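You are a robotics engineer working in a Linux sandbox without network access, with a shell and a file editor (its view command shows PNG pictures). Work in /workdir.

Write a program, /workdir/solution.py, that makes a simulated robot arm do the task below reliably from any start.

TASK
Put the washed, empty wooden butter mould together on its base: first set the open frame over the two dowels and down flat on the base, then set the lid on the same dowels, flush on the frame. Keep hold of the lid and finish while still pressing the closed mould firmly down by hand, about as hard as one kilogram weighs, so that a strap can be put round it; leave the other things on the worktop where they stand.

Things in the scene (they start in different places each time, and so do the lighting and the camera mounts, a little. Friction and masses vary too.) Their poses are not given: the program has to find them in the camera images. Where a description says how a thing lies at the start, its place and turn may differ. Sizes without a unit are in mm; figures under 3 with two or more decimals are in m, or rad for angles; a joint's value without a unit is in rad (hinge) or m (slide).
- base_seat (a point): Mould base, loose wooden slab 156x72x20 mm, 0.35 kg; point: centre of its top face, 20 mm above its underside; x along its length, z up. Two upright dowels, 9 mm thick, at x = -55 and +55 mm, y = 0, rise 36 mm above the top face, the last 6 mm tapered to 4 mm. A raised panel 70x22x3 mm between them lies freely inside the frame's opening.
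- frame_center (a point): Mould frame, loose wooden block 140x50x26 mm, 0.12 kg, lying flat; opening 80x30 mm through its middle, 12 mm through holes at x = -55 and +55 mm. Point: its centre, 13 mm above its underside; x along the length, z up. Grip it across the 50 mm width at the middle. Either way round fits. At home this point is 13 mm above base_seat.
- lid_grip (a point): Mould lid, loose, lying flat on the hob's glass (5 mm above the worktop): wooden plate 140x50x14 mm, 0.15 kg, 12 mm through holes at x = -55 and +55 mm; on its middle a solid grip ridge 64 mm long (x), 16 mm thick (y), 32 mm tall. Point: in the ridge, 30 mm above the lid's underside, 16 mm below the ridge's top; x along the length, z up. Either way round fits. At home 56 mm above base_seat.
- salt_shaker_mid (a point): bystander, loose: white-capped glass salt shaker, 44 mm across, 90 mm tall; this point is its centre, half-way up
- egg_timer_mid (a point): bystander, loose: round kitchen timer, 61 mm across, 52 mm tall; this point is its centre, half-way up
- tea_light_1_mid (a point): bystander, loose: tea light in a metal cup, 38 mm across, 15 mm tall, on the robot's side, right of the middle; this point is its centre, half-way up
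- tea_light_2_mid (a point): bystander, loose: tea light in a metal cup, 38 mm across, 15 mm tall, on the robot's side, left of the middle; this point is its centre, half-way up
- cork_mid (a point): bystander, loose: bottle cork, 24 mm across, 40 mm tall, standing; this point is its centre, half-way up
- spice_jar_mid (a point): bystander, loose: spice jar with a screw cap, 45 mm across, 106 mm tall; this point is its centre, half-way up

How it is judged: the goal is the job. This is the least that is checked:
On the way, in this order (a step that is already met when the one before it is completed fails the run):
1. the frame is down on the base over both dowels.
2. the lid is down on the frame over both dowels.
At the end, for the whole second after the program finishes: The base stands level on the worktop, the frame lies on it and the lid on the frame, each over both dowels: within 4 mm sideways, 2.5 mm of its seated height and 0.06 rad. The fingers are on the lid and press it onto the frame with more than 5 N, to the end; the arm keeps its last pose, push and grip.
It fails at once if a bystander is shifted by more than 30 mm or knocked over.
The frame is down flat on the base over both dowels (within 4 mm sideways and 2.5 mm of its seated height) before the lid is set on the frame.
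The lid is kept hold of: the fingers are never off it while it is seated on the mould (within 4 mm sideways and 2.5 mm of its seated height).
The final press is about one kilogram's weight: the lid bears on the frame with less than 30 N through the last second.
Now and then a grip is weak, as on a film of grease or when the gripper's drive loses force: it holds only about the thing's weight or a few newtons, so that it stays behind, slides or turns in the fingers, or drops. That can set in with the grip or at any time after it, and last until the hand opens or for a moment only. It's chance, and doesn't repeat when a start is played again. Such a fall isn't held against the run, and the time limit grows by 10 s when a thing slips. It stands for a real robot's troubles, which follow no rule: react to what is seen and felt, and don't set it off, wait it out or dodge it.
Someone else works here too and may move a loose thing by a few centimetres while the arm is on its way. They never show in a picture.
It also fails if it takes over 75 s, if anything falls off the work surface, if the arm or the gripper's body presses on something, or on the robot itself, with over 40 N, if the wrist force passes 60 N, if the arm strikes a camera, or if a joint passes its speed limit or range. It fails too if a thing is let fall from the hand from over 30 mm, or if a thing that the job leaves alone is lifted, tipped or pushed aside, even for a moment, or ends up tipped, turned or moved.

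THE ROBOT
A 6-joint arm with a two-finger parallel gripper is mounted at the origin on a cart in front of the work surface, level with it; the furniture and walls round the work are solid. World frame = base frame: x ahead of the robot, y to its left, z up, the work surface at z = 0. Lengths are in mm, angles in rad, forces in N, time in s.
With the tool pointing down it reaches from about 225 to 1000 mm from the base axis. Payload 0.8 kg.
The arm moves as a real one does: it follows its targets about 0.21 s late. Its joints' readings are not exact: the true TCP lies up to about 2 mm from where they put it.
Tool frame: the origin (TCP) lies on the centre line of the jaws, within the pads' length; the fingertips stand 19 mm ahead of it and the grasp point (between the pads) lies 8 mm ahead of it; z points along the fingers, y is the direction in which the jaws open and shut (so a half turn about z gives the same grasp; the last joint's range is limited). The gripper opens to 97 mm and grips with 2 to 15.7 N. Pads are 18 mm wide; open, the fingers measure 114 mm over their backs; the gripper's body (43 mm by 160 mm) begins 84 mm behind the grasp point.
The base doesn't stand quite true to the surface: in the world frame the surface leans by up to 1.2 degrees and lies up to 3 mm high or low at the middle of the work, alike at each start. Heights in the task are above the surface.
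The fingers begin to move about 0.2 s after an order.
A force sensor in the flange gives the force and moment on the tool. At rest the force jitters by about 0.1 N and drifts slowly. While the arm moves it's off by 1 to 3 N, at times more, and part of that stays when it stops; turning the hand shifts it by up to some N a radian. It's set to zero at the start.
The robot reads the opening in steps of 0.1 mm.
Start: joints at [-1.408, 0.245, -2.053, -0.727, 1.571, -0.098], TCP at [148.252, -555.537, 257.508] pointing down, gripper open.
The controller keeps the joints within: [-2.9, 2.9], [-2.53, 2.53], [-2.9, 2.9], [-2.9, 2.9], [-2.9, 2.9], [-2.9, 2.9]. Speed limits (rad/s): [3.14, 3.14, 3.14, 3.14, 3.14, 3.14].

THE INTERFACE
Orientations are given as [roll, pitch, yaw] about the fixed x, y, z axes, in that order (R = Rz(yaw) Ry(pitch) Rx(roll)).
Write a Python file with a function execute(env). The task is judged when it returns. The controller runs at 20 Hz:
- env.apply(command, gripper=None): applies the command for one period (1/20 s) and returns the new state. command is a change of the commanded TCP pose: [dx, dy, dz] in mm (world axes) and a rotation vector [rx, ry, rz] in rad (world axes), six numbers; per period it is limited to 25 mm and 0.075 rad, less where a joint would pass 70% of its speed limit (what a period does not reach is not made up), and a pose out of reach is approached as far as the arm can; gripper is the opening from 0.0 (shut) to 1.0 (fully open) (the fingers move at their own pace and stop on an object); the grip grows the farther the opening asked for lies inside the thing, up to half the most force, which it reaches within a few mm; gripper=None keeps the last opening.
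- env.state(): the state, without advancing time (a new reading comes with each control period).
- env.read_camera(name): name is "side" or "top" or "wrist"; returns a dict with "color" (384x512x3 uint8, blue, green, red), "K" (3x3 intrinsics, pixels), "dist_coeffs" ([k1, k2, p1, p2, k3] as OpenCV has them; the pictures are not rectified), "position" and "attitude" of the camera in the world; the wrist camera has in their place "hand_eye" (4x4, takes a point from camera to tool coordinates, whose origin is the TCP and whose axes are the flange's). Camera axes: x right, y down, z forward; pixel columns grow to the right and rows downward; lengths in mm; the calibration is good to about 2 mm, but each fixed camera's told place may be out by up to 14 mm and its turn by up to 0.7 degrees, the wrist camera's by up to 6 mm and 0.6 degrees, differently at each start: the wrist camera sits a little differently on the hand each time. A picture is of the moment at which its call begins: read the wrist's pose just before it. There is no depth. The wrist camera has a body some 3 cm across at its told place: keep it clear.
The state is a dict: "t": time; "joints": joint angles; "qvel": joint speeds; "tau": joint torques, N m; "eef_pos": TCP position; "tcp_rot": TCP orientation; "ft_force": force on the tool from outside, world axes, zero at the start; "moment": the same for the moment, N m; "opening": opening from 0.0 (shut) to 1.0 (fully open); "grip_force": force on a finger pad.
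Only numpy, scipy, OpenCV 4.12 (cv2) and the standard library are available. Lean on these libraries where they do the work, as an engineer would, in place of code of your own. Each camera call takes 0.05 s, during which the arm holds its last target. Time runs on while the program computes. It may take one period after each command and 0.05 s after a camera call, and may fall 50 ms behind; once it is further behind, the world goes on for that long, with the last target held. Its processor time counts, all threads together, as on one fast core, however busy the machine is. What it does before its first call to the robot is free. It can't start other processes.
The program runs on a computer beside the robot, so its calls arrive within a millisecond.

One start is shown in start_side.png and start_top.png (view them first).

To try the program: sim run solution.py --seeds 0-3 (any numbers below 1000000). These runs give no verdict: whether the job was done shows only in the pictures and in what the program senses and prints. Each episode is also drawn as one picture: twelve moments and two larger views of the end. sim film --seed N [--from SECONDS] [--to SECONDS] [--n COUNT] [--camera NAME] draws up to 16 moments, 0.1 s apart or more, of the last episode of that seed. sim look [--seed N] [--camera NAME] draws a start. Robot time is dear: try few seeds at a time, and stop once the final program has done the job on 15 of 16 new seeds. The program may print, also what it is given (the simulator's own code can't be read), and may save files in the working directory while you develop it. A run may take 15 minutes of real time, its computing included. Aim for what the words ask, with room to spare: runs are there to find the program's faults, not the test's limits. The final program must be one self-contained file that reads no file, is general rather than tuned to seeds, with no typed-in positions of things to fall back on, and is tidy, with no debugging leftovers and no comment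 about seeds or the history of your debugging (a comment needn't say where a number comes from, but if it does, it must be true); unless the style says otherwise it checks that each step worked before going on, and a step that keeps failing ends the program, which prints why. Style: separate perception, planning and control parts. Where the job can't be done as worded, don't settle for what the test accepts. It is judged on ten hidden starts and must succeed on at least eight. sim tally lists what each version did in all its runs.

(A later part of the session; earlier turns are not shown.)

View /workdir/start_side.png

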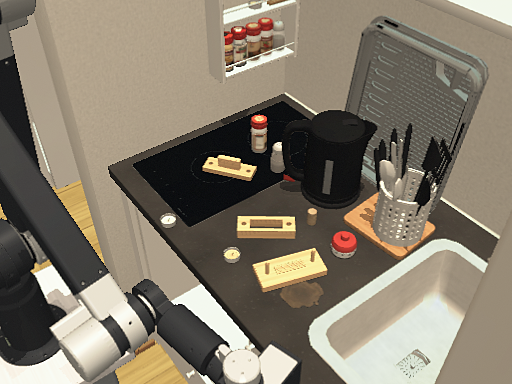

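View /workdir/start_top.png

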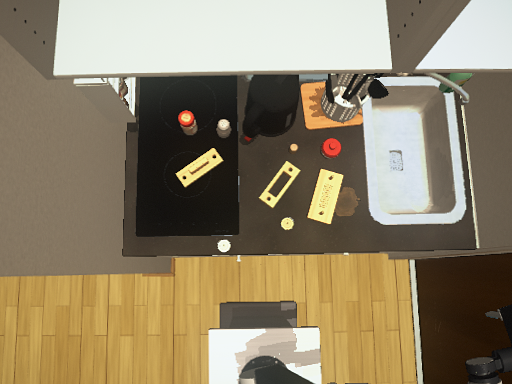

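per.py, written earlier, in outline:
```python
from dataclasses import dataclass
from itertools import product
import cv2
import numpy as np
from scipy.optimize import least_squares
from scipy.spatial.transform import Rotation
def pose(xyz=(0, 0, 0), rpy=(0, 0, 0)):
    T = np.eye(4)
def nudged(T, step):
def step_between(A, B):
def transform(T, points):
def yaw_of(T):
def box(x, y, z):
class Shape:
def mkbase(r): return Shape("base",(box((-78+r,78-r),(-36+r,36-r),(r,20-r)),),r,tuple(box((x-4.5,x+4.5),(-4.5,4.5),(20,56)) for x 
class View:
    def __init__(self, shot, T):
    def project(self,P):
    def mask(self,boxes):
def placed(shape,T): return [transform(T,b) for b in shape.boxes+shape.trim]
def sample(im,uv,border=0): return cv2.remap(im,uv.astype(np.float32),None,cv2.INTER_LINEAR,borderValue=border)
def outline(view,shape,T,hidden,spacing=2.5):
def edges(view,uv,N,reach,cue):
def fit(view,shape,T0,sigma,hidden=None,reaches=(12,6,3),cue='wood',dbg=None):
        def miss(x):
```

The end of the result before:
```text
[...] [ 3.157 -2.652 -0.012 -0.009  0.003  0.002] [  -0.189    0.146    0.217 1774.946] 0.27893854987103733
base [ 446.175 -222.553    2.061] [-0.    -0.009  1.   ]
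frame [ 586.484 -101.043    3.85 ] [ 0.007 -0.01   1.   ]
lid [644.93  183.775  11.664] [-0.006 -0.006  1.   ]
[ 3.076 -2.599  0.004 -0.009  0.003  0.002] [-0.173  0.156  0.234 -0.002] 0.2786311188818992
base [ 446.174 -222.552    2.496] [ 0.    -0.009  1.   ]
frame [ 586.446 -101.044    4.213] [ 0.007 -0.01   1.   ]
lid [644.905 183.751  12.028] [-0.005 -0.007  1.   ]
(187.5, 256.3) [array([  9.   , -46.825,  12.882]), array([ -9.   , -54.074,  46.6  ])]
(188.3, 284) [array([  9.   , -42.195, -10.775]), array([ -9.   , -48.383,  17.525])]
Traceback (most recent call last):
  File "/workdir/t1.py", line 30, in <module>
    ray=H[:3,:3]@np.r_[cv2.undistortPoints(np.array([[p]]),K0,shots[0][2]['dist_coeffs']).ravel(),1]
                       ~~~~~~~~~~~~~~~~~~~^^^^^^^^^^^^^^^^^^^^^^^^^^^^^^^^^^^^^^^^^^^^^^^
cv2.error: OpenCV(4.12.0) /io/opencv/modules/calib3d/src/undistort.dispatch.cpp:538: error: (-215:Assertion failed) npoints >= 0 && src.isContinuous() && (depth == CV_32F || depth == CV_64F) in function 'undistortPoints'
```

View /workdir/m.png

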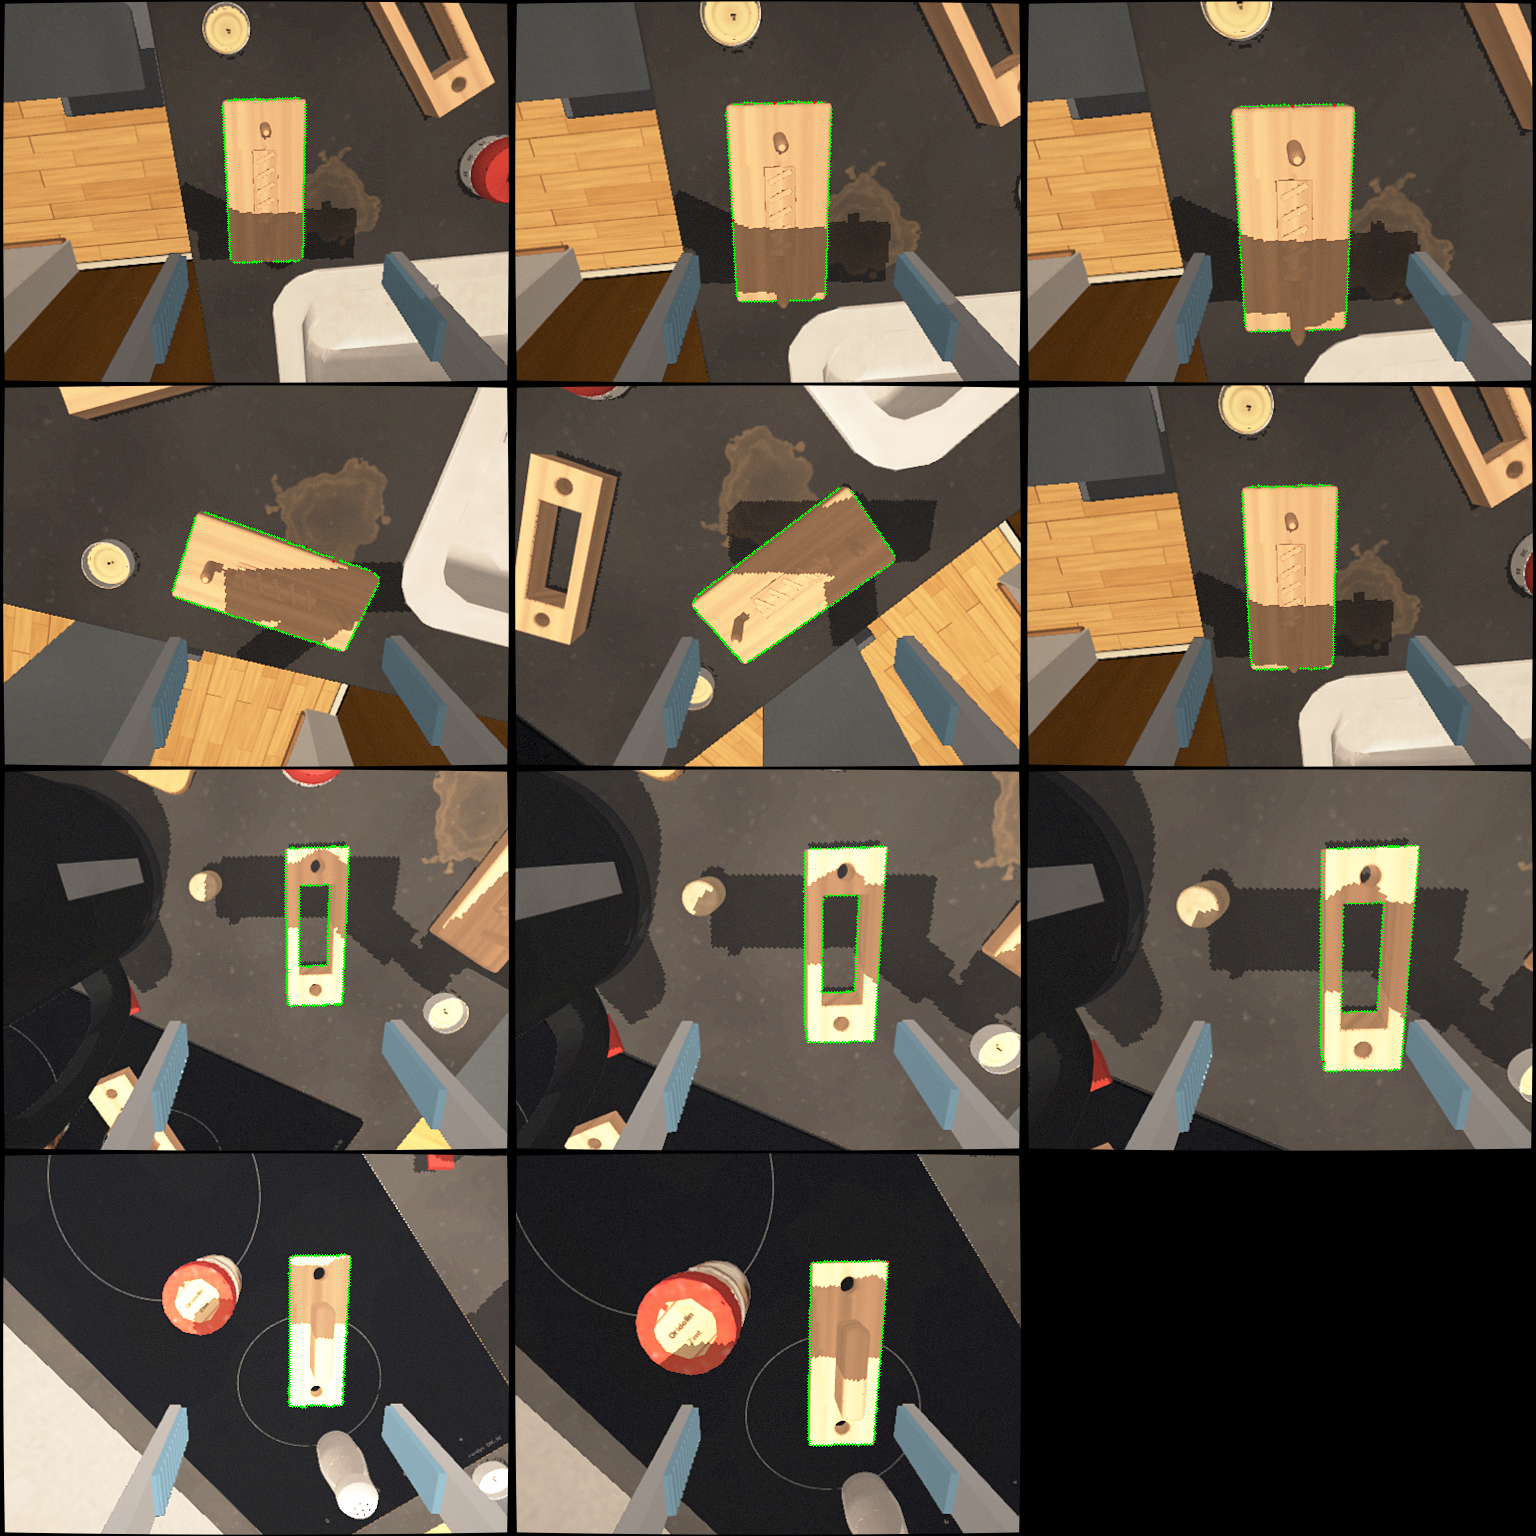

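```bash
cd /workdir; cat > t2.py <<'E'
from per import *
import pickle
np.set_printoptions(precision=3,suppress=True,linewidth=150)
log,shots,d=pickle.load(open('d/p1.pkl','rb'))
c=shots[0][2];H=nudged(c['hand_eye'],np.array([3.12,-2.62,0,-.009,.003,.002]))
v=View(c,H)
px=np.array([(187.2,256),(188,283.5),(163.5,364.5),(154.3,364.5),(150.3,324),(179,255.5),(385.3,254),(381.5,280),(432,362.5),(441,362.5),(448.5,324),(391,253.7)],float)
px=cv2.undistortPoints(px[:,None],c['K'],c['dist_coeffs'],P=c['K'])[:,0]
def pts(x):
    w,t,z0,z1,g=x[:5]
    return np.array([p for s in(-1,1) for p in[(w,s*g,z1),(-w,s*g,z1),(-w,s*g,z0),(-w,s*(g+t),z0),(w,s*(g+t),z0),(w,s*(g+t),z1)]])
def res(x):
    v.T=nudged(H,np.r_[x[5:8],0,0,0]);r=(v.project(pts(x))[0]-px);return np.r_[r[[0,1,2,3,4,6,7,8,9,10]].ravel(),(x[3]-19)*10,(x[4]-48.5)*10]
r=least_squares(res,[9,3,-19,19,48.5,0,0,0]);print(r.x,r.fun)
im=cv2.resize(v.image,None,fx=8,fy=8,interpolation=cv2.INTER_CUBIC);im=cv2.convertScaleAbs(im,alpha=1.8)
for p in v.project(pts(r.x))[0]: cv2.circle(im,tuple(((p+.5)*8).astype(int)),3,(0,0,255),-1)
cv2.imwrite('m.png',np.hstack([im[245*8:380*8,130*8:200*8],im[245*8:380*8,370*8:470*8]]))
E
python3 t2.py
```

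View /workdir/m.png

```text
[  8.17    3.084 -32.643  19.     48.5     0.777  -0.359   1.249] [-0.348 -1.556  0.873  0.113 -0.461 -0.789  0.112 -0.663 -0.026  1.573 -0.547 -0.618 -0.267  2.516  0.524 -0.266  0.176 -0.234 -0.094  0.034 -0.
  0.   ]
```

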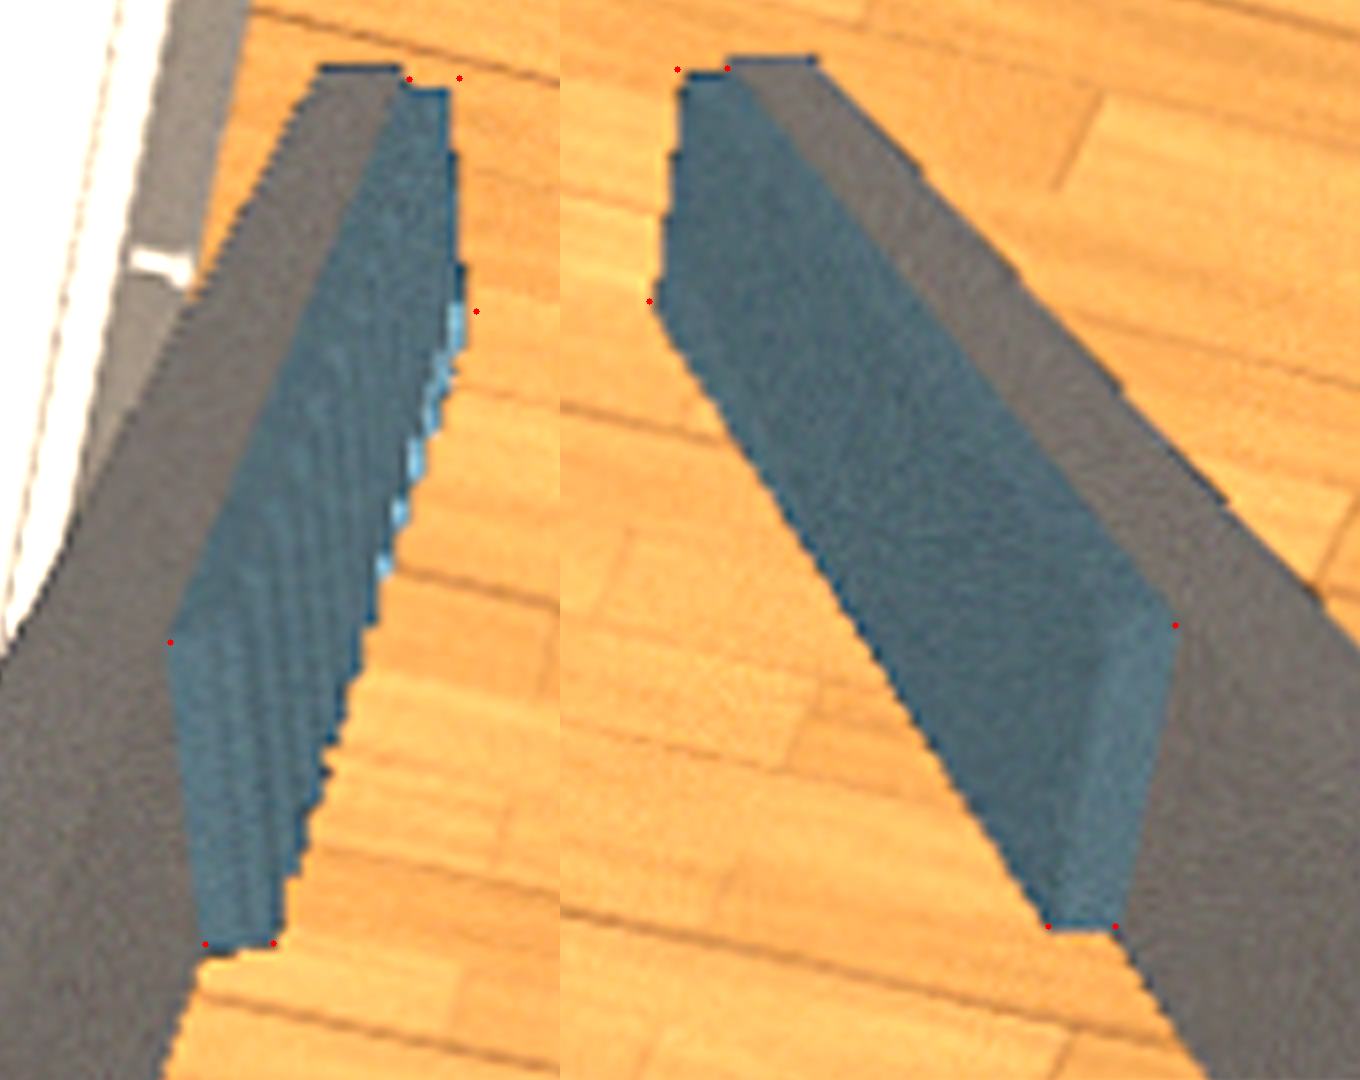

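```bash
cd /workdir; cat > solution.py <<'E'
"""Assemble the butter mould: frame over the base's dowels, lid on top, then press.

Units are mm, rad, N and s. Poses are 4x4 matrices. A part's origin is the middle
of its underside, with x along its length and z up.
"""
from dataclasses import dataclass
from itertools import product

import cv2
import numpy as np
from scipy.optimize import least_squares
from scipy.spatial.transform import Rotation

cv2.setNumThreads(1)


# ------------------------------------------------------------------ geometry

def pose(xyz=(0, 0, 0), rpy=(0, 0, 0)):
    T = np.eye(4)
    T[:3, :3] = Rotation.from_euler("xyz", rpy).as_matrix()
    T[:3, 3] = xyz
    return T


def nudged(T, step):
    """T shifted by step[:3] and turned about its origin by step[3:], in the outer axes."""
    out = T.copy()
    out[:3, :3] = cv2.Rodrigues(np.asarray(step[3:], float))[0] @ T[:3, :3]
    out[:3, 3] += step[:3]
    return out


def step_between(A, B):
    """The step for which nudged(A, step) is B."""
    turn = Rotation.from_matrix(B[:3, :3] @ A[:3, :3].T).as_rotvec()
    return np.r_[B[:3, 3] - A[:3, 3], turn]


def at_height(T, z):
    out = T.copy()
    out[2, 3] = z
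    return out


def raised(T, dz):
    return at_height(T, T[2, 3] + dz)


def transform(T, points):
    return np.asarray(points, float) @ T[:3, :3].T + T[:3, 3]


def wrap(angle):
    return (angle + np.pi) % (2 * np.pi) - np.pi


def yaw_of(T):
    return np.arctan2(T[1, 0], T[0, 0])


def mismatch(A, B):
    """Distance and angle between two poses of a part that fits either way round."""
    steps = [step_between(A, C) for C in (B, B @ HALF_TURN)]
    return np.linalg.norm(steps[0][:3]), min(np.linalg.norm(s[3:]) for s in steps)


def box(x, y, z):
    return np.array(list(product(x, y, z)), float)


HALF_TURN = pose(rpy=(0, 0, np.pi))
inverse = np.linalg.inv


# ------------------------------------------------------------------ parts and hand

@dataclass(frozen=True, eq=False)
class Shape:
    name: str
    boxes: tuple              # solids whose outlines are fitted
    trim: tuple = ()          # solids that only hide things
    rounding: float = 0.0     # edge radius; the boxes are smaller by this much
    grip_width: float = 0.0
    grip_opening: float = 0.0
    tip_height: float = 0.0   # fingertips above the underside when gripped
    seat_height: float = 0.0  # underside above the base's underside when assembled

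    def solids(self, T):
        return [transform(T, b) for b in self.boxes + self.trim]

    @property
    def height(self):
        return max(b[:, 2].max() for b in self.boxes + self.trim)


BASE = Shape("base", (box((-76, 76), (-34, 34), (2, 18)),), rounding=2.0,
             trim=tuple(box((x - 4.5, x + 4.5), (-4.5, 4.5), (20, 56)) for x in (-55, 55)))
FRAME = Shape("frame", (box((-70, 70), (15, 25), (0, 26)), box((-70, 70), (-25, -15), (0, 26)),
                        box((40, 70), (-15, 15), (0, 26)), box((-70, -40), (-15, 15), (0, 26))),
              grip_width=50, grip_opening=63, tip_height=5, seat_height=20)
LID = Shape("lid", (box((-70, 70), (-25, 25), (0, 14)),), trim=(box((-32, 32), (-8, 8), (14, 46)),),
            grip_width=16, grip_opening=34, tip_height=19, seat_height=46)
LID_PLATE = 14.0

FULL_OPENING = 97.0
FINGERTIP = 19.0
ARM_OFFSET = 56.5             # the TCP lies this far to the left of the arm's plane
HAND_BODY = box((-22, 22), (-80, 80), (-76,))


def pads(opening):
    """The blue finger pads, in the tool frame."""
    y = opening / 2
    return Shape("pads", tuple(box((-8.2, 8.2), (s * y, s * (y + 3)), (-32.6, 18.6)) for s in (-1, 1)))


def fingers(opening):
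    """Generous hulls round the two fingers, in the tool frame."""
    y = opening / 2
    return [np.vstack([box((-10, 10), (s * y, s * (y + 9)), (FINGERTIP + 1,)),
                       box((-14, 14), (s * y, s * (y + 18)), (-76,))]) for s in (-1, 1)]


# ------------------------------------------------------------------ perception

class View:
    """One rectified picture, the camera's pose, and what is known to block its sight."""

    def __init__(self, shot, T, blockers=()):
        self.K, self.T, self.blockers = shot["K"], T, list(blockers)
        self.image = cv2.undistort(shot["color"], shot["K"], shot["dist_coeffs"])
        b, g, r = cv2.split(cv2.GaussianBlur(self.image.astype(np.float32), (0, 0), 0.6))
        overexposed = 2 * np.clip(g - 235, 0, 20)
        self.wood = np.clip((r - b - 25 + overexposed) / 30, 0, 1)
        self.red = r / 255
        self.blue = (b - r) / 255

    def project(self, points):
        """Pixel positions, and pixels per mm there."""
        q = (points - self.T[:3, 3]) @ self.T[:3, :3]
        scale = self.K[0, 0] / np.maximum(q[:, 2], 1.0)
        return q[:, :2] * scale[:, None] + self.K[:2, 2], scale

    def mask(self, solids):
        return draw_hulls(self.wood.shape, [self.project(s)[0] for s in solids])

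    def hidden(self, others=()):
        """Pixels that can't be trusted to show a part's outline against the worktop."""
        mask = self.mask(self.blockers + list(others))
        return cv2.dilate(cv2.rectangle(mask, (0, 0), np.subtract(mask.shape[::-1], 1), 1, 7),
                          np.ones((7, 7), np.uint8))


@dataclass
class Fit:
    pose: np.ndarray
    share: float   # of the outline in sight, the share found where the pose puts it
    length: float  # length of the outline found there

    @property
    def good(self):
        return self.share > 0.7 and self.length > 80


def draw_hulls(size, point_sets):
    mask = np.zeros(size, np.uint8)
    for points in point_sets:
        cv2.fillConvexPoly(mask, cv2.convexHull(np.round(points * 16).astype(np.int32)), 1, shift=4)
    return mask


def sample(image, uv, outside=0):
    return cv2.remap(image, uv.astype(np.float32), None, cv2.INTER_LINEAR, borderValue=outside)


OUTLINE_SPACING = 2.5


def outline(view, shape, T, hidden):
    """Visible outline points: in the part's frame, in pixels, and their outward normals."""
    points, normals = [np.empty((0, 3))], [np.empty((0, 2))]
    for corners in shape.boxes:
        uv = view.project(transform(T, corners))[0]
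        hull = cv2.convexHull(uv.astype(np.float32), returnPoints=False).ravel()
        for i, j in zip(hull, np.roll(hull, -1)):
            du, dv = uv[j] - uv[i]
            pixels = np.hypot(du, dv)
            count = int(min(np.linalg.norm(corners[j] - corners[i]) / OUTLINE_SPACING, pixels))
            if pixels > 6:
                points.append(np.linspace(corners[i], corners[j], count + 2)[1:-1])
                normals.append(np.tile([dv / pixels, -du / pixels], (count, 1)))
    points, normals = np.vstack(points), np.vstack(normals)
    uv, scale = view.project(transform(T, points))
    uv += normals * (shape.rounding * scale)[:, None]
    free = sample(view.mask(shape.solids(T)), (uv + 3 * normals)[None])[0] == 0
    free &= sample(hidden, uv[None], outside=1)[0] == 0
    return points[free], uv[free], normals[free]


def wood_edge(view, lines):
    """Slope along each search line, and how much it looks like wood ending there."""
    wood, red = sample(view.wood, lines), sample(view.red, lines)
    ends = np.clip(wood[:, :-8] - wood[:, 8:], 0, 1)
    slope = red[:, 3:-5] - red[:, 5:-3]
    return slope, (ends + 0.15) * np.where(ends > 0.5, np.abs(slope), np.maximum(slope, 0))


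def pad_edge(view, lines):
    """Slope along each search line, and how much it looks like a blue pad ending there."""
    blue = sample(view.blue, lines)
    slope = blue[:, 3:-5] - blue[:, 5:-3]
    return slope, np.maximum(slope, 0) * (blue[:, :-8] > 0.02)


def find_edges(view, uv, normals, reach, edge_cue):
    """The likeliest edge within reach pixels of each point, and whether it is distinct."""
    offsets = np.arange(-reach - 2, reach + 2.01, 0.5)
    slope, score = edge_cue(view, uv[:, None] + normals[:, None] * offsets[:, None])
    offsets = offsets[4:-4]
    best = np.argmax(np.sqrt(score) * (1 - 0.4 * (offsets / reach) ** 2), axis=1)
    best, rows = best.clip(1, len(offsets) - 2), np.arange(len(uv))
    a, b, c = (np.abs(slope[rows, best + k]) for k in (-1, 0, 1))
    peak = offsets[best] + 0.5 * np.clip(0.5 * (c - a) / np.maximum(2 * b - a - c, 1e-6), -1, 1)
    return uv + normals * peak[:, None], score[rows, best] > 0.012


def fit_outline(view, shape, guess, spread, others=(), reaches=(12, 6, 3), edge_cue=wood_edge):
    """Refine a pose against the picture. spread is the guess's uncertainty in its own axes."""
    hidden = view.hidden(others)
    x = np.zeros(6)

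    def pose_at(x):
        return guess @ nudged(np.eye(4), x * spread)

    def misses(x):
        uv, scale = view.project(transform(pose_at(x), points))
        return ((uv - found) * normals).sum(axis=1) + shape.rounding * scale

    def residuals(x):
        miss = misses(x) * 6 / reach
        return np.r_[np.sign(miss) * np.sqrt(np.log1p(miss ** 2)) * np.sqrt(reach / 6), x]

    for reach in reaches:
        points, uv, normals = outline(view, shape, pose_at(x), hidden)
        if len(points) < 8:
            return Fit(guess, 0.0, 0.0)
        found, distinct = find_edges(view, uv, normals, reach, edge_cue)
        points, found, normals = points[distinct], found[distinct], normals[distinct]
        x = least_squares(residuals, x, method="lm", max_nfev=70, xtol=1e-3, ftol=1e-3).x
    hits = np.count_nonzero(np.abs(misses(x)) < 1.2)
    return Fit(pose_at(x), hits / len(uv), hits * OUTLINE_SPACING)


def match_template(view, shape, centre, half_size, others=()):
    """Best place and turn for a level part within half_size (x, y) of centre, and its score."""
    cell, half = 3.0, 36
    cells = np.ceil(np.divide(half_size, cell)).astype(int) + half
    corner = np.r_[centre[:2] - cells * cell, centre[2] + 20]
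    plane = np.column_stack([(cell, 0, 0), (0, cell, 0), corner - view.T[:3, 3]])
    to_plan = inverse(view.K @ view.T[:3, :3].T @ plane)
    evidence = view.wood * np.clip(view.red * 4 - 1, 0, 1)
    evidence[view.hidden(others) > 0] = 0.5
    plan = cv2.warpPerspective(evidence, to_plan, tuple(2 * cells + 1), borderValue=0.5)
    best = (-1.0, None)
    for yaw in np.arange(0, np.pi, np.pi / 36):
        solids = [view.project(s)[0] for s in shape.solids(pose(centre, (0, 0, yaw)))]
        inside = draw_hulls((2 * half + 1,) * 2,
                            [cv2.perspectiveTransform(s[None], to_plan)[0] - cells + half for s in solids])
        ring = cv2.dilate(inside, np.ones((7, 7), np.uint8)) - inside
        template = (inside / inside.sum() - ring / ring.sum()).astype(np.float32)
        _, score, _, at = cv2.minMaxLoc(cv2.matchTemplate(plan, template, cv2.TM_CCORR))
        if score > best[0]:
            best = (score, pose(centre + np.r_[(at - cells + half) * cell, 0], (0, 0, yaw)))
    return best


LYING = np.array([15, 15, 5, 0.015, 0.015, 0.1])      # level, place roughly known
SLID = np.array([5, 5, 0.3, 0.002, 0.002, 0.03])      # height and lean measured before
GRIPPED = np.array([3, 0.7, 4, 0.005, 0.05, 0.007])   # the pads fix y, roll and yaw


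class Eyes:
    """The cameras, and the wrist camera's place on the hand."""

    def __init__(self, env):
        self.env = env
        self.hand_eye = None

    def calibrate(self):
        """Correct the wrist camera's told place by where it sees the finger pads."""
        opening = self.env.state()["opening"] * FULL_OPENING
        shot = self.env.read_camera("wrist")
        told = shot["hand_eye"]
        fit = fit_outline(View(shot, np.eye(4)), pads(opening), np.eye(4) @ inverse(told),
                          np.array([4, 4, 4, 0.006, 0.006, 0.006]), reaches=(20, 10, 5, 3),
                          edge_cue=pad_edge)
        print("calib", fit.share, fit.length, told[:3, 3], step_between(told, inverse(fit.pose)))
        self.hand_eye = inverse(fit.pose)
        return fit.good

    def wrist(self):
        """A wrist picture, and the hand's pose when it was taken."""
        state = self.env.state()
        shot = self.env.read_camera("wrist")
        hand = pose(state["eef_pos"], state["tcp_rot"])
        blockers = [transform(hand, f) for f in fingers(state["opening"] * FULL_OPENING)]
        return View(shot, hand @ self.hand_eye, blockers), hand

    def overhead(self):
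        shot = self.env.read_camera("top")
        return View(shot, pose(shot["position"], shot["attitude"]))


def survey(view, shapes, others=()):
    """Rough poses of parts anywhere in the work area; parts not seen are left out."""
    found, others = {}, list(others)
    for shape in shapes:
        score, T = match_template(view, shape, WORK_CENTRE, WORK_HALF_SIZE, others)
        print("survey", shape.name, score, T[:3, 3], yaw_of(T))
        if score > 0.5:
            found[shape] = T
            others += shape.solids(T)
    return found


def locate(view, shape, near, others=(), radius=75):
    """Find a part lying level within radius of where it was thought to be."""
    guess = match_template(view, shape, near[:3, 3], (radius, radius), others)[1]
    return fit_outline(view, shape, guess, LYING, others, reaches=(16, 8, 4, 3))


# ------------------------------------------------------------------ planning

WORK_CENTRE = np.array([560.0, 30.0, 0.0])
WORK_HALF_SIZE = (200.0, 380.0)
FREE_X, FREE_Y = 670.0, 360.0   # tall kitchenware and the wall begin a little beyond these
TRAVEL_Z = 155.0                # TCP height at which the empty hand clears every bystander
CARRY_Z = {FRAME: 70.0, LID: 128.0}   # underside height while a part is carried
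HOVER_GAP = 7.0                 # between a held part and the dowel tips
WRIST_LIMIT = 2.85
PRESS_FORCE = 10.5


def arm_heading(xy):
    return np.arctan2(xy[1], xy[0]) - np.arcsin(ARM_OFFSET / np.hypot(xy[0], xy[1]))


def wrist_angle(hand):
    """The last joint's angle with the hand pointing down."""
    return wrap(arm_heading(hand[:2, 3]) - yaw_of(hand))


def nominal_hold(shape):
    """A part's pose in the tool frame when it is gripped as intended."""
    return pose((0, 0, FINGERTIP + shape.tip_height), (np.pi, 0, 0))


def hand_for(part, hold, present):
    """Hand pose that puts a held part at part, whichever way round is reachable and roomier."""
    def cost(hand):
        camera = transform(hand, [(100, 0, -134)])[0]
        crowding = max(camera[0] - FREE_X, camera[1] - FREE_Y, 0)
        beyond = max(abs(wrist_angle(hand)) - WRIST_LIMIT, 0)
        return 1e5 * beyond + crowding + 5 * abs(wrist_angle(hand) - wrist_angle(present))

    return min((T @ inverse(hold) for T in (part, part @ HALF_TURN)), key=cost)


def seat_of(shape, base):
    return base @ pose((0, 0, shape.seat_height))


def path(start, goal, speed, acceleration):
    """Poses, one per period, along a straight line; the wrist turns within its range."""
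    def coordinates(T):
        tilt = Rotation.from_matrix(T[:3, :3] @ np.diag([1, -1, -1])).as_euler("xyz")[:2]
        return np.r_[T[:3, 3], tilt, np.clip(wrist_angle(T), -2.88, 2.88)]

    a, b = coordinates(start), coordinates(goal)
    distance = np.linalg.norm(b[:3] - a[:3])
    turn = abs(b[5] - a[5]) + abs(arm_heading(b) - arm_heading(a)) + np.linalg.norm(b[3:5] - a[3:5])
    duration = max(1.5 * distance / speed, np.sqrt(6 * distance / acceleration),
                   1.5 * turn / 1.35, np.sqrt(6 * turn / 5), 0.1)
    for u in np.linspace(0, 1, int(np.ceil(duration / PERIOD)) + 1)[1:]:
        c = a + (b - a) * u * u * (3 - 2 * u)
        yield pose(c[:3], (np.pi + c[3], c[4], arm_heading(c) - c[5]))


# ------------------------------------------------------------------ control

PERIOD = 0.05


class Setback(Exception):
    """A step went wrong in a way that another try may mend."""


class Dropped(Setback):
    """The part is no longer between the fingers."""


class Arm:
    def __init__(self, env):
        self.env = env
        self.state = env.state()
        self.target = self.hand
        self.jaws = 1.0
        self.held_width = None

    @property
    def hand(self):
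        return pose(self.state["eef_pos"], self.state["tcp_rot"])

    @property
    def opening(self):
        return self.state["opening"] * FULL_OPENING

    def tick(self, target=None):
        """One control period. Raises Dropped if the jaws have shut where a part should be."""
        target = self.target if target is None else target
        self.state = self.env.apply(step_between(self.target, target), self.jaws)
        self.target = target
        if self.held_width is not None and self.opening < self.held_width - 4:
            self.held_width = None
            raise Dropped("it slipped out of the fingers")

    def wait(self, seconds):
        for _ in range(round(seconds / PERIOD)):
            self.tick()

    def move(self, goal):
        limits = (380, 1300) if self.held_width is None else (300, 900)
        for target in path(self.target, goal, *limits):
            self.tick(target)

    def settle(self):
        self.wait(0.25)
        for _ in range(20):
            if np.abs(self.state["qvel"]).max() < 0.012:
                break
            self.tick()

    def travel(self, goal, height):
        """Up to height, across, and down to goal."""
        if self.target[2, 3] < height - 5:
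            self.move(at_height(self.target, height))
        self.move(at_height(goal, max(height, goal[2, 3])))
        if goal[2, 3] < height:
            self.move(goal)
        self.settle()

    def set_jaws(self, opening):
        self.jaws = opening / FULL_OPENING

    def wait_for_jaws(self):
        self.wait(0.3)
        for _ in range(40):
            before = self.opening
            self.wait(0.1)
            if abs(self.opening - before) < 0.15:
                break

    def grip(self, width):
        self.set_jaws(0)
        self.wait_for_jaws()
        if abs(self.opening - width) > 3:
            raise Setback(f"the jaws stopped at {self.opening:.1f} mm instead of {width} mm")
        self.held_width = width

    def release(self, opening):
        self.held_width = None
        self.set_jaws(opening)
        self.wait_for_jaws()

    def upward_force(self, periods=1):
        readings = [self.state["ft_force"][2]]
        for _ in range(periods - 1):
            self.tick()
            readings.append(self.state["ft_force"][2])
        return np.mean(readings)

    def descend(self, goal, speed, zero, limit):
        """Creep down to goal. Returns True if the force rose by limit first."""
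        start, step = self.target, step_between(self.target, goal)
        periods = max(int(np.ceil(np.linalg.norm(step[:3]) / speed / PERIOD)), 1)
        for k in range(1, periods + 7):
            self.tick(nudged(start, step * min(k / periods, 1)))
            if self.upward_force() - zero > limit:
                self.tick(at_height(self.target, self.hand[2, 3]))
                return True
        return False

    def press(self, force, zero, steady_time, lowest):
        """Regulate the downward push until it has stayed near force for steady_time."""
        steady = 0.0
        for _ in range(round(8 / PERIOD)):
            error = force - (self.upward_force() - zero)
            steady = steady + PERIOD if abs(error) < 1.2 else 0.0
            if steady >= steady_time:
                return
            if self.hand[2, 3] < lowest:
                break
            self.tick(raised(self.target, -np.clip(0.025 * error, -0.3, 0.3)))
        raise Setback("the push did not become steady")


# ------------------------------------------------------------------ the job

class Job:
    def __init__(self, env):
        self.arm, self.eyes = Arm(env), Eyes(env)
        self.known = {}

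    def log(self, *a):
        print(f"{self.arm.state['t']:.2f}", *a)

    def run(self):
        if not self.eyes.calibrate():
            raise Setback("the wrist camera can't make out the finger pads")
        self.known = survey(self.eyes.overhead(), (BASE, FRAME, LID))
        self.arm.travel(raised(hand_for(self.known[BASE], nominal_hold(FRAME), self.arm.target), 130), TRAVEL_Z)
        self.look(BASE)
        for shape in (FRAME, LID):
            hold = self.pick(shape)
            self.place(shape, hold)

    def look(self, shape):
        view, hand = self.eyes.wrist()
        fit = locate(view, shape, self.known[shape])
        self.log("look", shape.name, fit.pose[:3, 3], fit.pose[:3, 2], yaw_of(fit.pose), fit.share, fit.length)
        if not fit.good:
            raise Setback("not found")
        self.known[shape] = fit.pose
        return fit.pose

    def pick(self, shape):
        arm, hold = self.arm, nominal_hold(shape)
        arm.set_jaws(shape.grip_opening)
        arm.travel(at_height(hand_for(self.known[shape], hold, arm.target), TRAVEL_Z), TRAVEL_Z)
        grasp = hand_for(self.look(shape), hold, arm.target)
        arm.travel(raised(grasp, shape.height - shape.tip_height + 8), TRAVEL_Z)
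        grasp = hand_for(self.look(shape), hold, arm.target)
        arm.move(at_height(grasp, arm.target[2, 3]))
        if arm.descend(grasp, 45, arm.upward_force(), 5):
            raise Setback("touched")
        self.look(shape)
        self.log("grasp err", step_between(grasp, arm.hand))
        arm.grip(shape.grip_width)
        self.log("gripped", arm.opening, arm.state["grip_force"])
        arm.move(raised(arm.target, 15))
        arm.settle()
        return self.held(shape, hold)

    def held(self, shape, hold, others=()):
        view, hand = self.eyes.wrist()
        fit = fit_outline(view, shape, hand @ hold, GRIPPED, others)
        hold = inverse(hand) @ fit.pose
        self.log("held", step_between(nominal_hold(shape), hold), fit.share, fit.length)
        return hold

    def place(self, shape, hold):
        arm = self.arm
        lift = BASE.height + HOVER_GAP - shape.seat_height
        seat = hand_for(seat_of(shape, self.known[BASE]), hold, arm.target)
        arm.travel(raised(seat, lift), CARRY_Z[shape] + hold[2, 3])
        self.held(shape, hold, BASE.solids(self.known[BASE]))
        view, hand = self.eyes.wrist()
        others = shape.solids(hand @ hold) + (FRAME.solids(seat_of(FRAME, self.known[BASE])) if shape is LID else [])
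        fit = fit_outline(view, BASE, self.known[BASE], SLID, others)
        self.log("base", step_between(self.known[BASE], fit.pose), fit.share, fit.length)
        self.known[BASE] = fit.pose
        seat = hand_for(seat_of(shape, self.known[BASE]), hold, arm.target)
        arm.move(raised(seat, lift))
        arm.settle()
        zero = arm.upward_force(3)
        self.log("hover err", step_between(raised(seat, lift), arm.hand))
        touched = arm.descend(raised(seat, 5), 25, zero, 4) or arm.descend(raised(seat, -6), 10, zero, 3.5)
        self.log("contact", touched, step_between(seat, arm.hand))
        self.eyes.wrist()
        if shape is FRAME:
            arm.release(shape.grip_opening)
            arm.move(raised(arm.target, 55))
            arm.settle()
            self.eyes.wrist()
            return
        arm.set_jaws(arm.opening - 0.7)
        arm.wait(0.4)
        arm.press(PRESS_FORCE, zero, 0.3, seat[2, 3] - 12)
        self.log("pressed", step_between(seat, arm.hand), arm.state["grip_force"])
        arm.set_jaws(0)
        arm.press(PRESS_FORCE, zero, 1.0, seat[2, 3] - 12)
        arm.wait(1.5)


def execute(env):
    np.set_printoptions(precision=3, suppress=True, linewidth=160)
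    try:
        Job(env).run()
    except Setback as trouble:
        print("Stopped:", trouble)
E
cat > t3.py <<'E'
from solution import *
import pickle
np.set_printoptions(precision=3,suppress=True,linewidth=150)
log,shots,d=pickle.load(open('d/p1.pkl','rb'))
c=shots[0][2];H=nudged(c['hand_eye'],np.array([3.12,-2.62,0,-.009,.003,.002]))
class E:
    def state(s): return shots[0][1]
    def read_camera(s,n): return c
e=Eyes(E());e.calibrate()
v=View(c,e.hand_eye);sh=pads(97)
P,uv,N=outline(v,sh,np.eye(4),v.hidden());f,ok=find_edges(v,uv,N,3,pad_edge);P,N,f=P[ok],N[ok],f[ok];print(ok.mean())
def res(x):
    Q=P.copy();Q[:,0]*=x[0]/8.2;Q[:,1]=np.sign(P[:,1])*(48.5+(abs(P[:,1])-48.5)*x[1]/3);Q[:,2]=18.6+(P[:,2]-18.6)*(18.6-x[2])/51.2
    v.T=nudged(H,x[3:9]);return np.r_[((v.project(Q)[0]-f)*N).sum(1),x[6:9]/.003]
r=least_squares(res,[8.2,3,-32.6,0,0,0,0,0,0],loss='soft_l1',x_scale='jac');print(r.x,r.fun.std())
top=shots[1][2];tv=View(top,pose(top['position'],top['attitude']));import time;t=time.time();survey(tv,(BASE,FRAME,LID));print(time.time()-t)
v,h=e.wrist();im=v.image.copy();im[v.hidden()>0,1]+=60;cv2.imwrite('m.png',cv2.resize(im,None,fx=2,fy=2))
E
python3 t3.py
cat > dev.py <<'E'
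import sys,pickle,time,numpy as np,os,traceback
sys.path.insert(0,'/workdir')
import solution
class Rec:
    def __init__(s,env): s.e=env;s.log=[];s.shots=[]
    def state(s): return s.e.state()
    def apply(s,c,g=None):
        st=s.e.apply(c,g);s.log.append((st,np.array(c),g));return st
    def read_camera(s,n):
        st=s.e.state();c=s.e.read_camera(n);s.shots.append((n,st,c));return c
def execute(env):
    r=Rec(env)
    try: solution.execute(r)
    finally:
        n=len([f for f in os.listdir('d') if f.startswith('r')]);pickle.dump((r.log,r.shots),open(f'd/r{n}_{os.getpid()}.pkl','wb'));print('saved',f'd/r{n}_{os.getpid()}.pkl')
E
```

View /workdir/m.png

```text
calib 1.0 270.0 [  84.423  -12.528 -134.304] [ 3.599 -3.012  2.338 -0.01   0.001  0.001]
1.0
[  8.514   3.056 -31.862   0.487  -0.535   2.654  -0.002  -0.     -0.   ] 0.25683890662074543
survey base 0.8071287870407104 [ 452. -222.    0.] 1.48352986419518
survey frame 0.844430148601532 [593. -99.   0.] 2.0943951023931953
survey lid 0.8774818181991577 [656. 183.   0.] 2.443460952792061
0.08152556419372559
```

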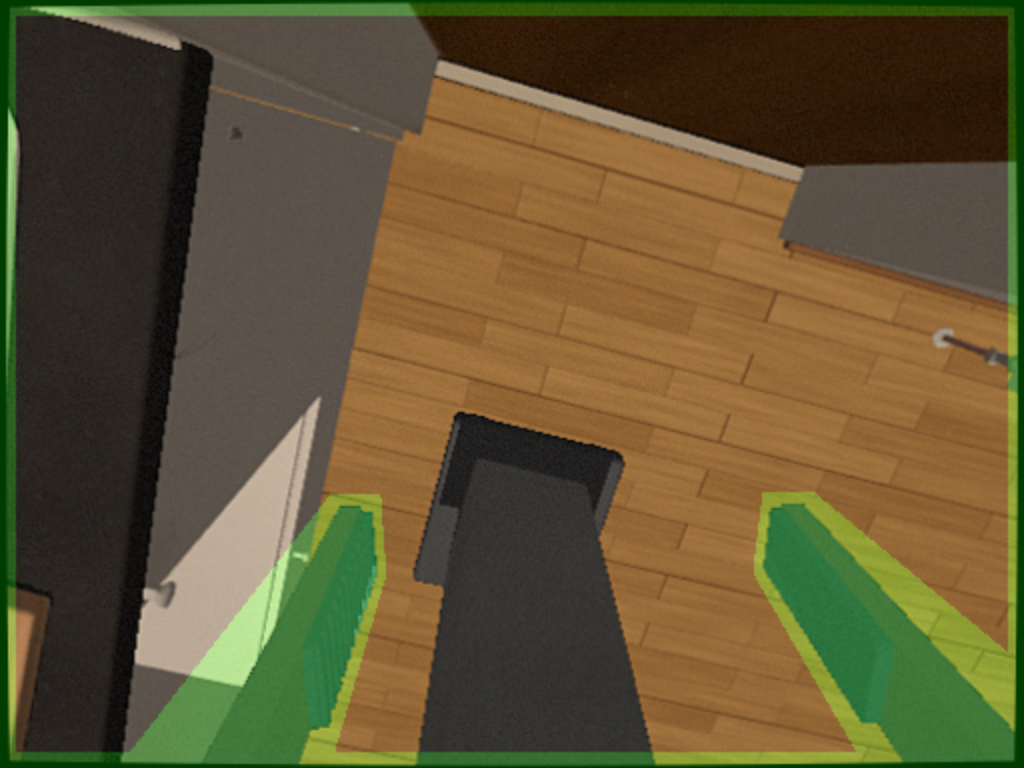

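```bash
cd /workdir; sed -i 's/(-8.2, 8.2)/(-8.5, 8.5)/; s/(-32.6, 18.6)/(-32, 18.6)/; s/s \* (y + 18)/s * (y + 14)/' solution.py; sim run dev.py --seeds 0-1
cat > show.py <<'E'
import pickle,cv2,numpy as np,sys
log,shots=pickle.load(open(sys.argv[1],'rb'))
ims=[cv2.putText(c['color'].copy(),f"{s['t']:.2f}",(5,20),0,.7,(0,255,0),2) for n,s,c in shots[2:] if len(sys.argv)<3 or float(sys.argv[2])<=s['t']<=float(sys.argv[3])]
while len(ims)%4: ims.append(ims[0]*0)
cv2.imwrite('m.png',np.vstack([np.hstack(ims[i:i+4]) for i in range(0,len(ims),4)]))
E
```

```text
seed 0: ran (37.55 s)
  peaks (forces smoothed over 0.04 s; joint_speed as a share of its limit): {'wrist_N': 11.6, 'joint_speed': 0.35}
  printed:
    calib 1.0 270.0 [  84.423  -12.528 -134.304] [ 3.659 -3.25   2.743 -0.011  0.002  0.001]
    survey base 0.8071287870407104 [ 452. -222.    0.] 1.48352986419518
    survey frame 0.844430148601532 [593. -99.   0.] 2.0943951023931953
    survey lid 0.8774818181991577 [656. 183.   0.] 2.443460952792061
    2.85 look base [ 446.235 -222.81    -0.575] [-0.008 -0.007  1.   ] 1.4876150690269005 1.0 425.0
    4.30 look frame [ 587.271 -101.492    2.115] [-0.005 -0.007  1.   ] 2.0751460709417104 1.0 595.0
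    5.75 look frame [ 586.792 -101.323    1.344] [ 0.009 -0.009  1.   ] 2.0744896791520038 0.991869918699187 610.0
    6.95 look frame [ 586.71  -101.32     1.044] [ 0.011 -0.007  1.   ] 2.07457107547415 0.9901960784313726 505.0
    6.95 grasp err [-0.213 -0.759  1.22  -0.002  0.    -0.001]
    7.50 gripped 50.249937862468926 7.846647351980209
    8.25 held [-0.852 -0.202  1.24   0.007 -0.001 -0.001] 0.9826589595375722 425.0
    10.80 held [-0.734 -0.385  0.443  0.006  0.003 -0.002] 1.0 117.5
    10.80 base [-0.098  0.096 -0.074  0.    -0.     0.001] 1.0 177.5
    11.35 hover err [ 0.067 -0.505  0.785 -0.002  0.    -0.001]
    13.95 contact True [ 0.363 -0.618  0.86  -0.003 -0.001 -0.   ]
    21.20 look lid [644.553 183.887  10.928] [ 0.015 -0.015  1.   ] 2.4812382498527645 1.0 350.0
    22.60 look lid [644.53  183.761  10.105] [ 0.009 -0.02   1.   ] 2.4842333381624377 1.0 275.0
    23.90 look lid [644.272 183.89    9.658] [ 0.004 -0.018  1.   ] 2.483446895401995 1.0 255.0
    23.90 grasp err [-0.078 -0.502  1.283  0.001  0.002 -0.   ]
    24.45 gripped 16.074917149958573 7.847798019647598
    25.20 held [ 0.476 -0.259  1.085  0.    -0.008 -0.001] 1.0 262.5
    29.55 held [ 0.166 -0.119  1.437 -0.    -0.013 -0.001] 1.0 105.0
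    29.55 base [ 0.15   0.239 -0.063 -0.     0.    -0.003] 1.0 227.5
    30.10 hover err [-0.039 -0.723  0.8    0.002 -0.001 -0.   ]
    31.60 contact True [ 0.517 -1.144  1.638  0.    -0.003 -0.001]
    33.80 pressed [ 0.291 -1.052  1.574  0.001 -0.001 -0.001] 7.842196002602577
    saved d/r1_2046.pkl
seed 1: ran (35.35 s)
  peaks (forces smoothed over 0.04 s; joint_speed as a share of its limit): {'wrist_N': 9.57, 'joint_speed': 0.35}
  printed:
    calib 0.75 202.5 [  84.423  -12.524 -134.305] [ 2.918  3.648  1.927 -0.005  0.001  0.002]
    survey base 0.8786894083023071 [578. -66.   0.] 0.6981317007977318
    survey frame 0.8490085005760193 [ 461. -171.    0.] 2.356194490192345
    survey lid 0.8738312721252441 [608. 267.   0.] 1.5707963267948963
    3.15 look base [589.655 -86.114  -0.632] [ 0.001 -0.004  1.   ] 0.6831206815172698 1.0 422.5
    5.35 look frame [ 469.378 -190.351    2.463] [0.007 0.015 1.   ] 2.3467807215107426 0.9746835443037974 577.5
    6.95 look frame [ 469.32  -189.479    1.135] [-0.003 -0.003  1.   ] 2.3461884165999445 0.932806324110672 590.0
    8.20 look frame [ 469.28  -189.517    0.876] [ 0.002 -0.005  1.   ] 2.3458764204589335 0.8703703703703703 470.0
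    8.20 grasp err [-1.244  0.245  0.856 -0.     0.001 -0.   ]
    8.75 gripped 50.12336371168186 7.850266993045807
    9.50 held [ 0.914 -0.086  0.896 -0.    -0.005 -0.001] 0.8804347826086957 405.0
    12.45 held [-0.196 -0.053  0.789 -0.    -0.022  0.003] 0.8 110.0
    12.45 base [-0.125  0.626  0.026  0.    -0.    -0.001] 1.0 165.0
    13.00 hover err [ 0.349 -0.549  0.934  0.001 -0.002  0.001]
    15.55 contact True [ 0.788 -0.526  2.071  0.001 -0.005 -0.   ]
    19.55 look lid [619.182 248.779  11.519] [-0.004 -0.018  1.   ] 1.5343706829975123 1.0 335.0
    21.00 look lid [619.104 248.858  11.052] [ 0.007 -0.015  1.   ] 1.5371147125971052 1.0 272.5
    22.30 look lid [619.134 248.307   9.971] [-0.001 -0.018  1.   ] 1.5374654021725787 0.9897959183673469 242.5
    22.30 grasp err [-0.146 -0.531  1.236  0.002  0.001 -0.   ]
    22.85 gripped 16.074917149958573 7.835753113031387
    23.60 held [ 0.523 -0.113  1.135  0.    -0.003  0.001] 1.0 245.0
    27.30 held [ 0.334 -0.051  1.372  0.    -0.003  0.001] 1.0 102.5
    27.30 base [ 0.067 -0.119  0.041  0.    -0.    -0.001] 1.0 225.0
    27.85 hover err [ 0.074 -0.343  0.798  0.001 -0.002  0.   ]
    29.25 contact True [ 0.61  -0.955  2.59   0.    -0.004 -0.001]
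    31.60 pressed [ 1.057 -1.074  2.446 -0.    -0.006 -0.001] 7.883899435400963
    saved d/r0_2047.pkl
seed 0 drawn, picture: /workdir/pics/film_5_0.png
seed 1 drawn, picture: /workdir/pics/film_5_1.png
2 run
```

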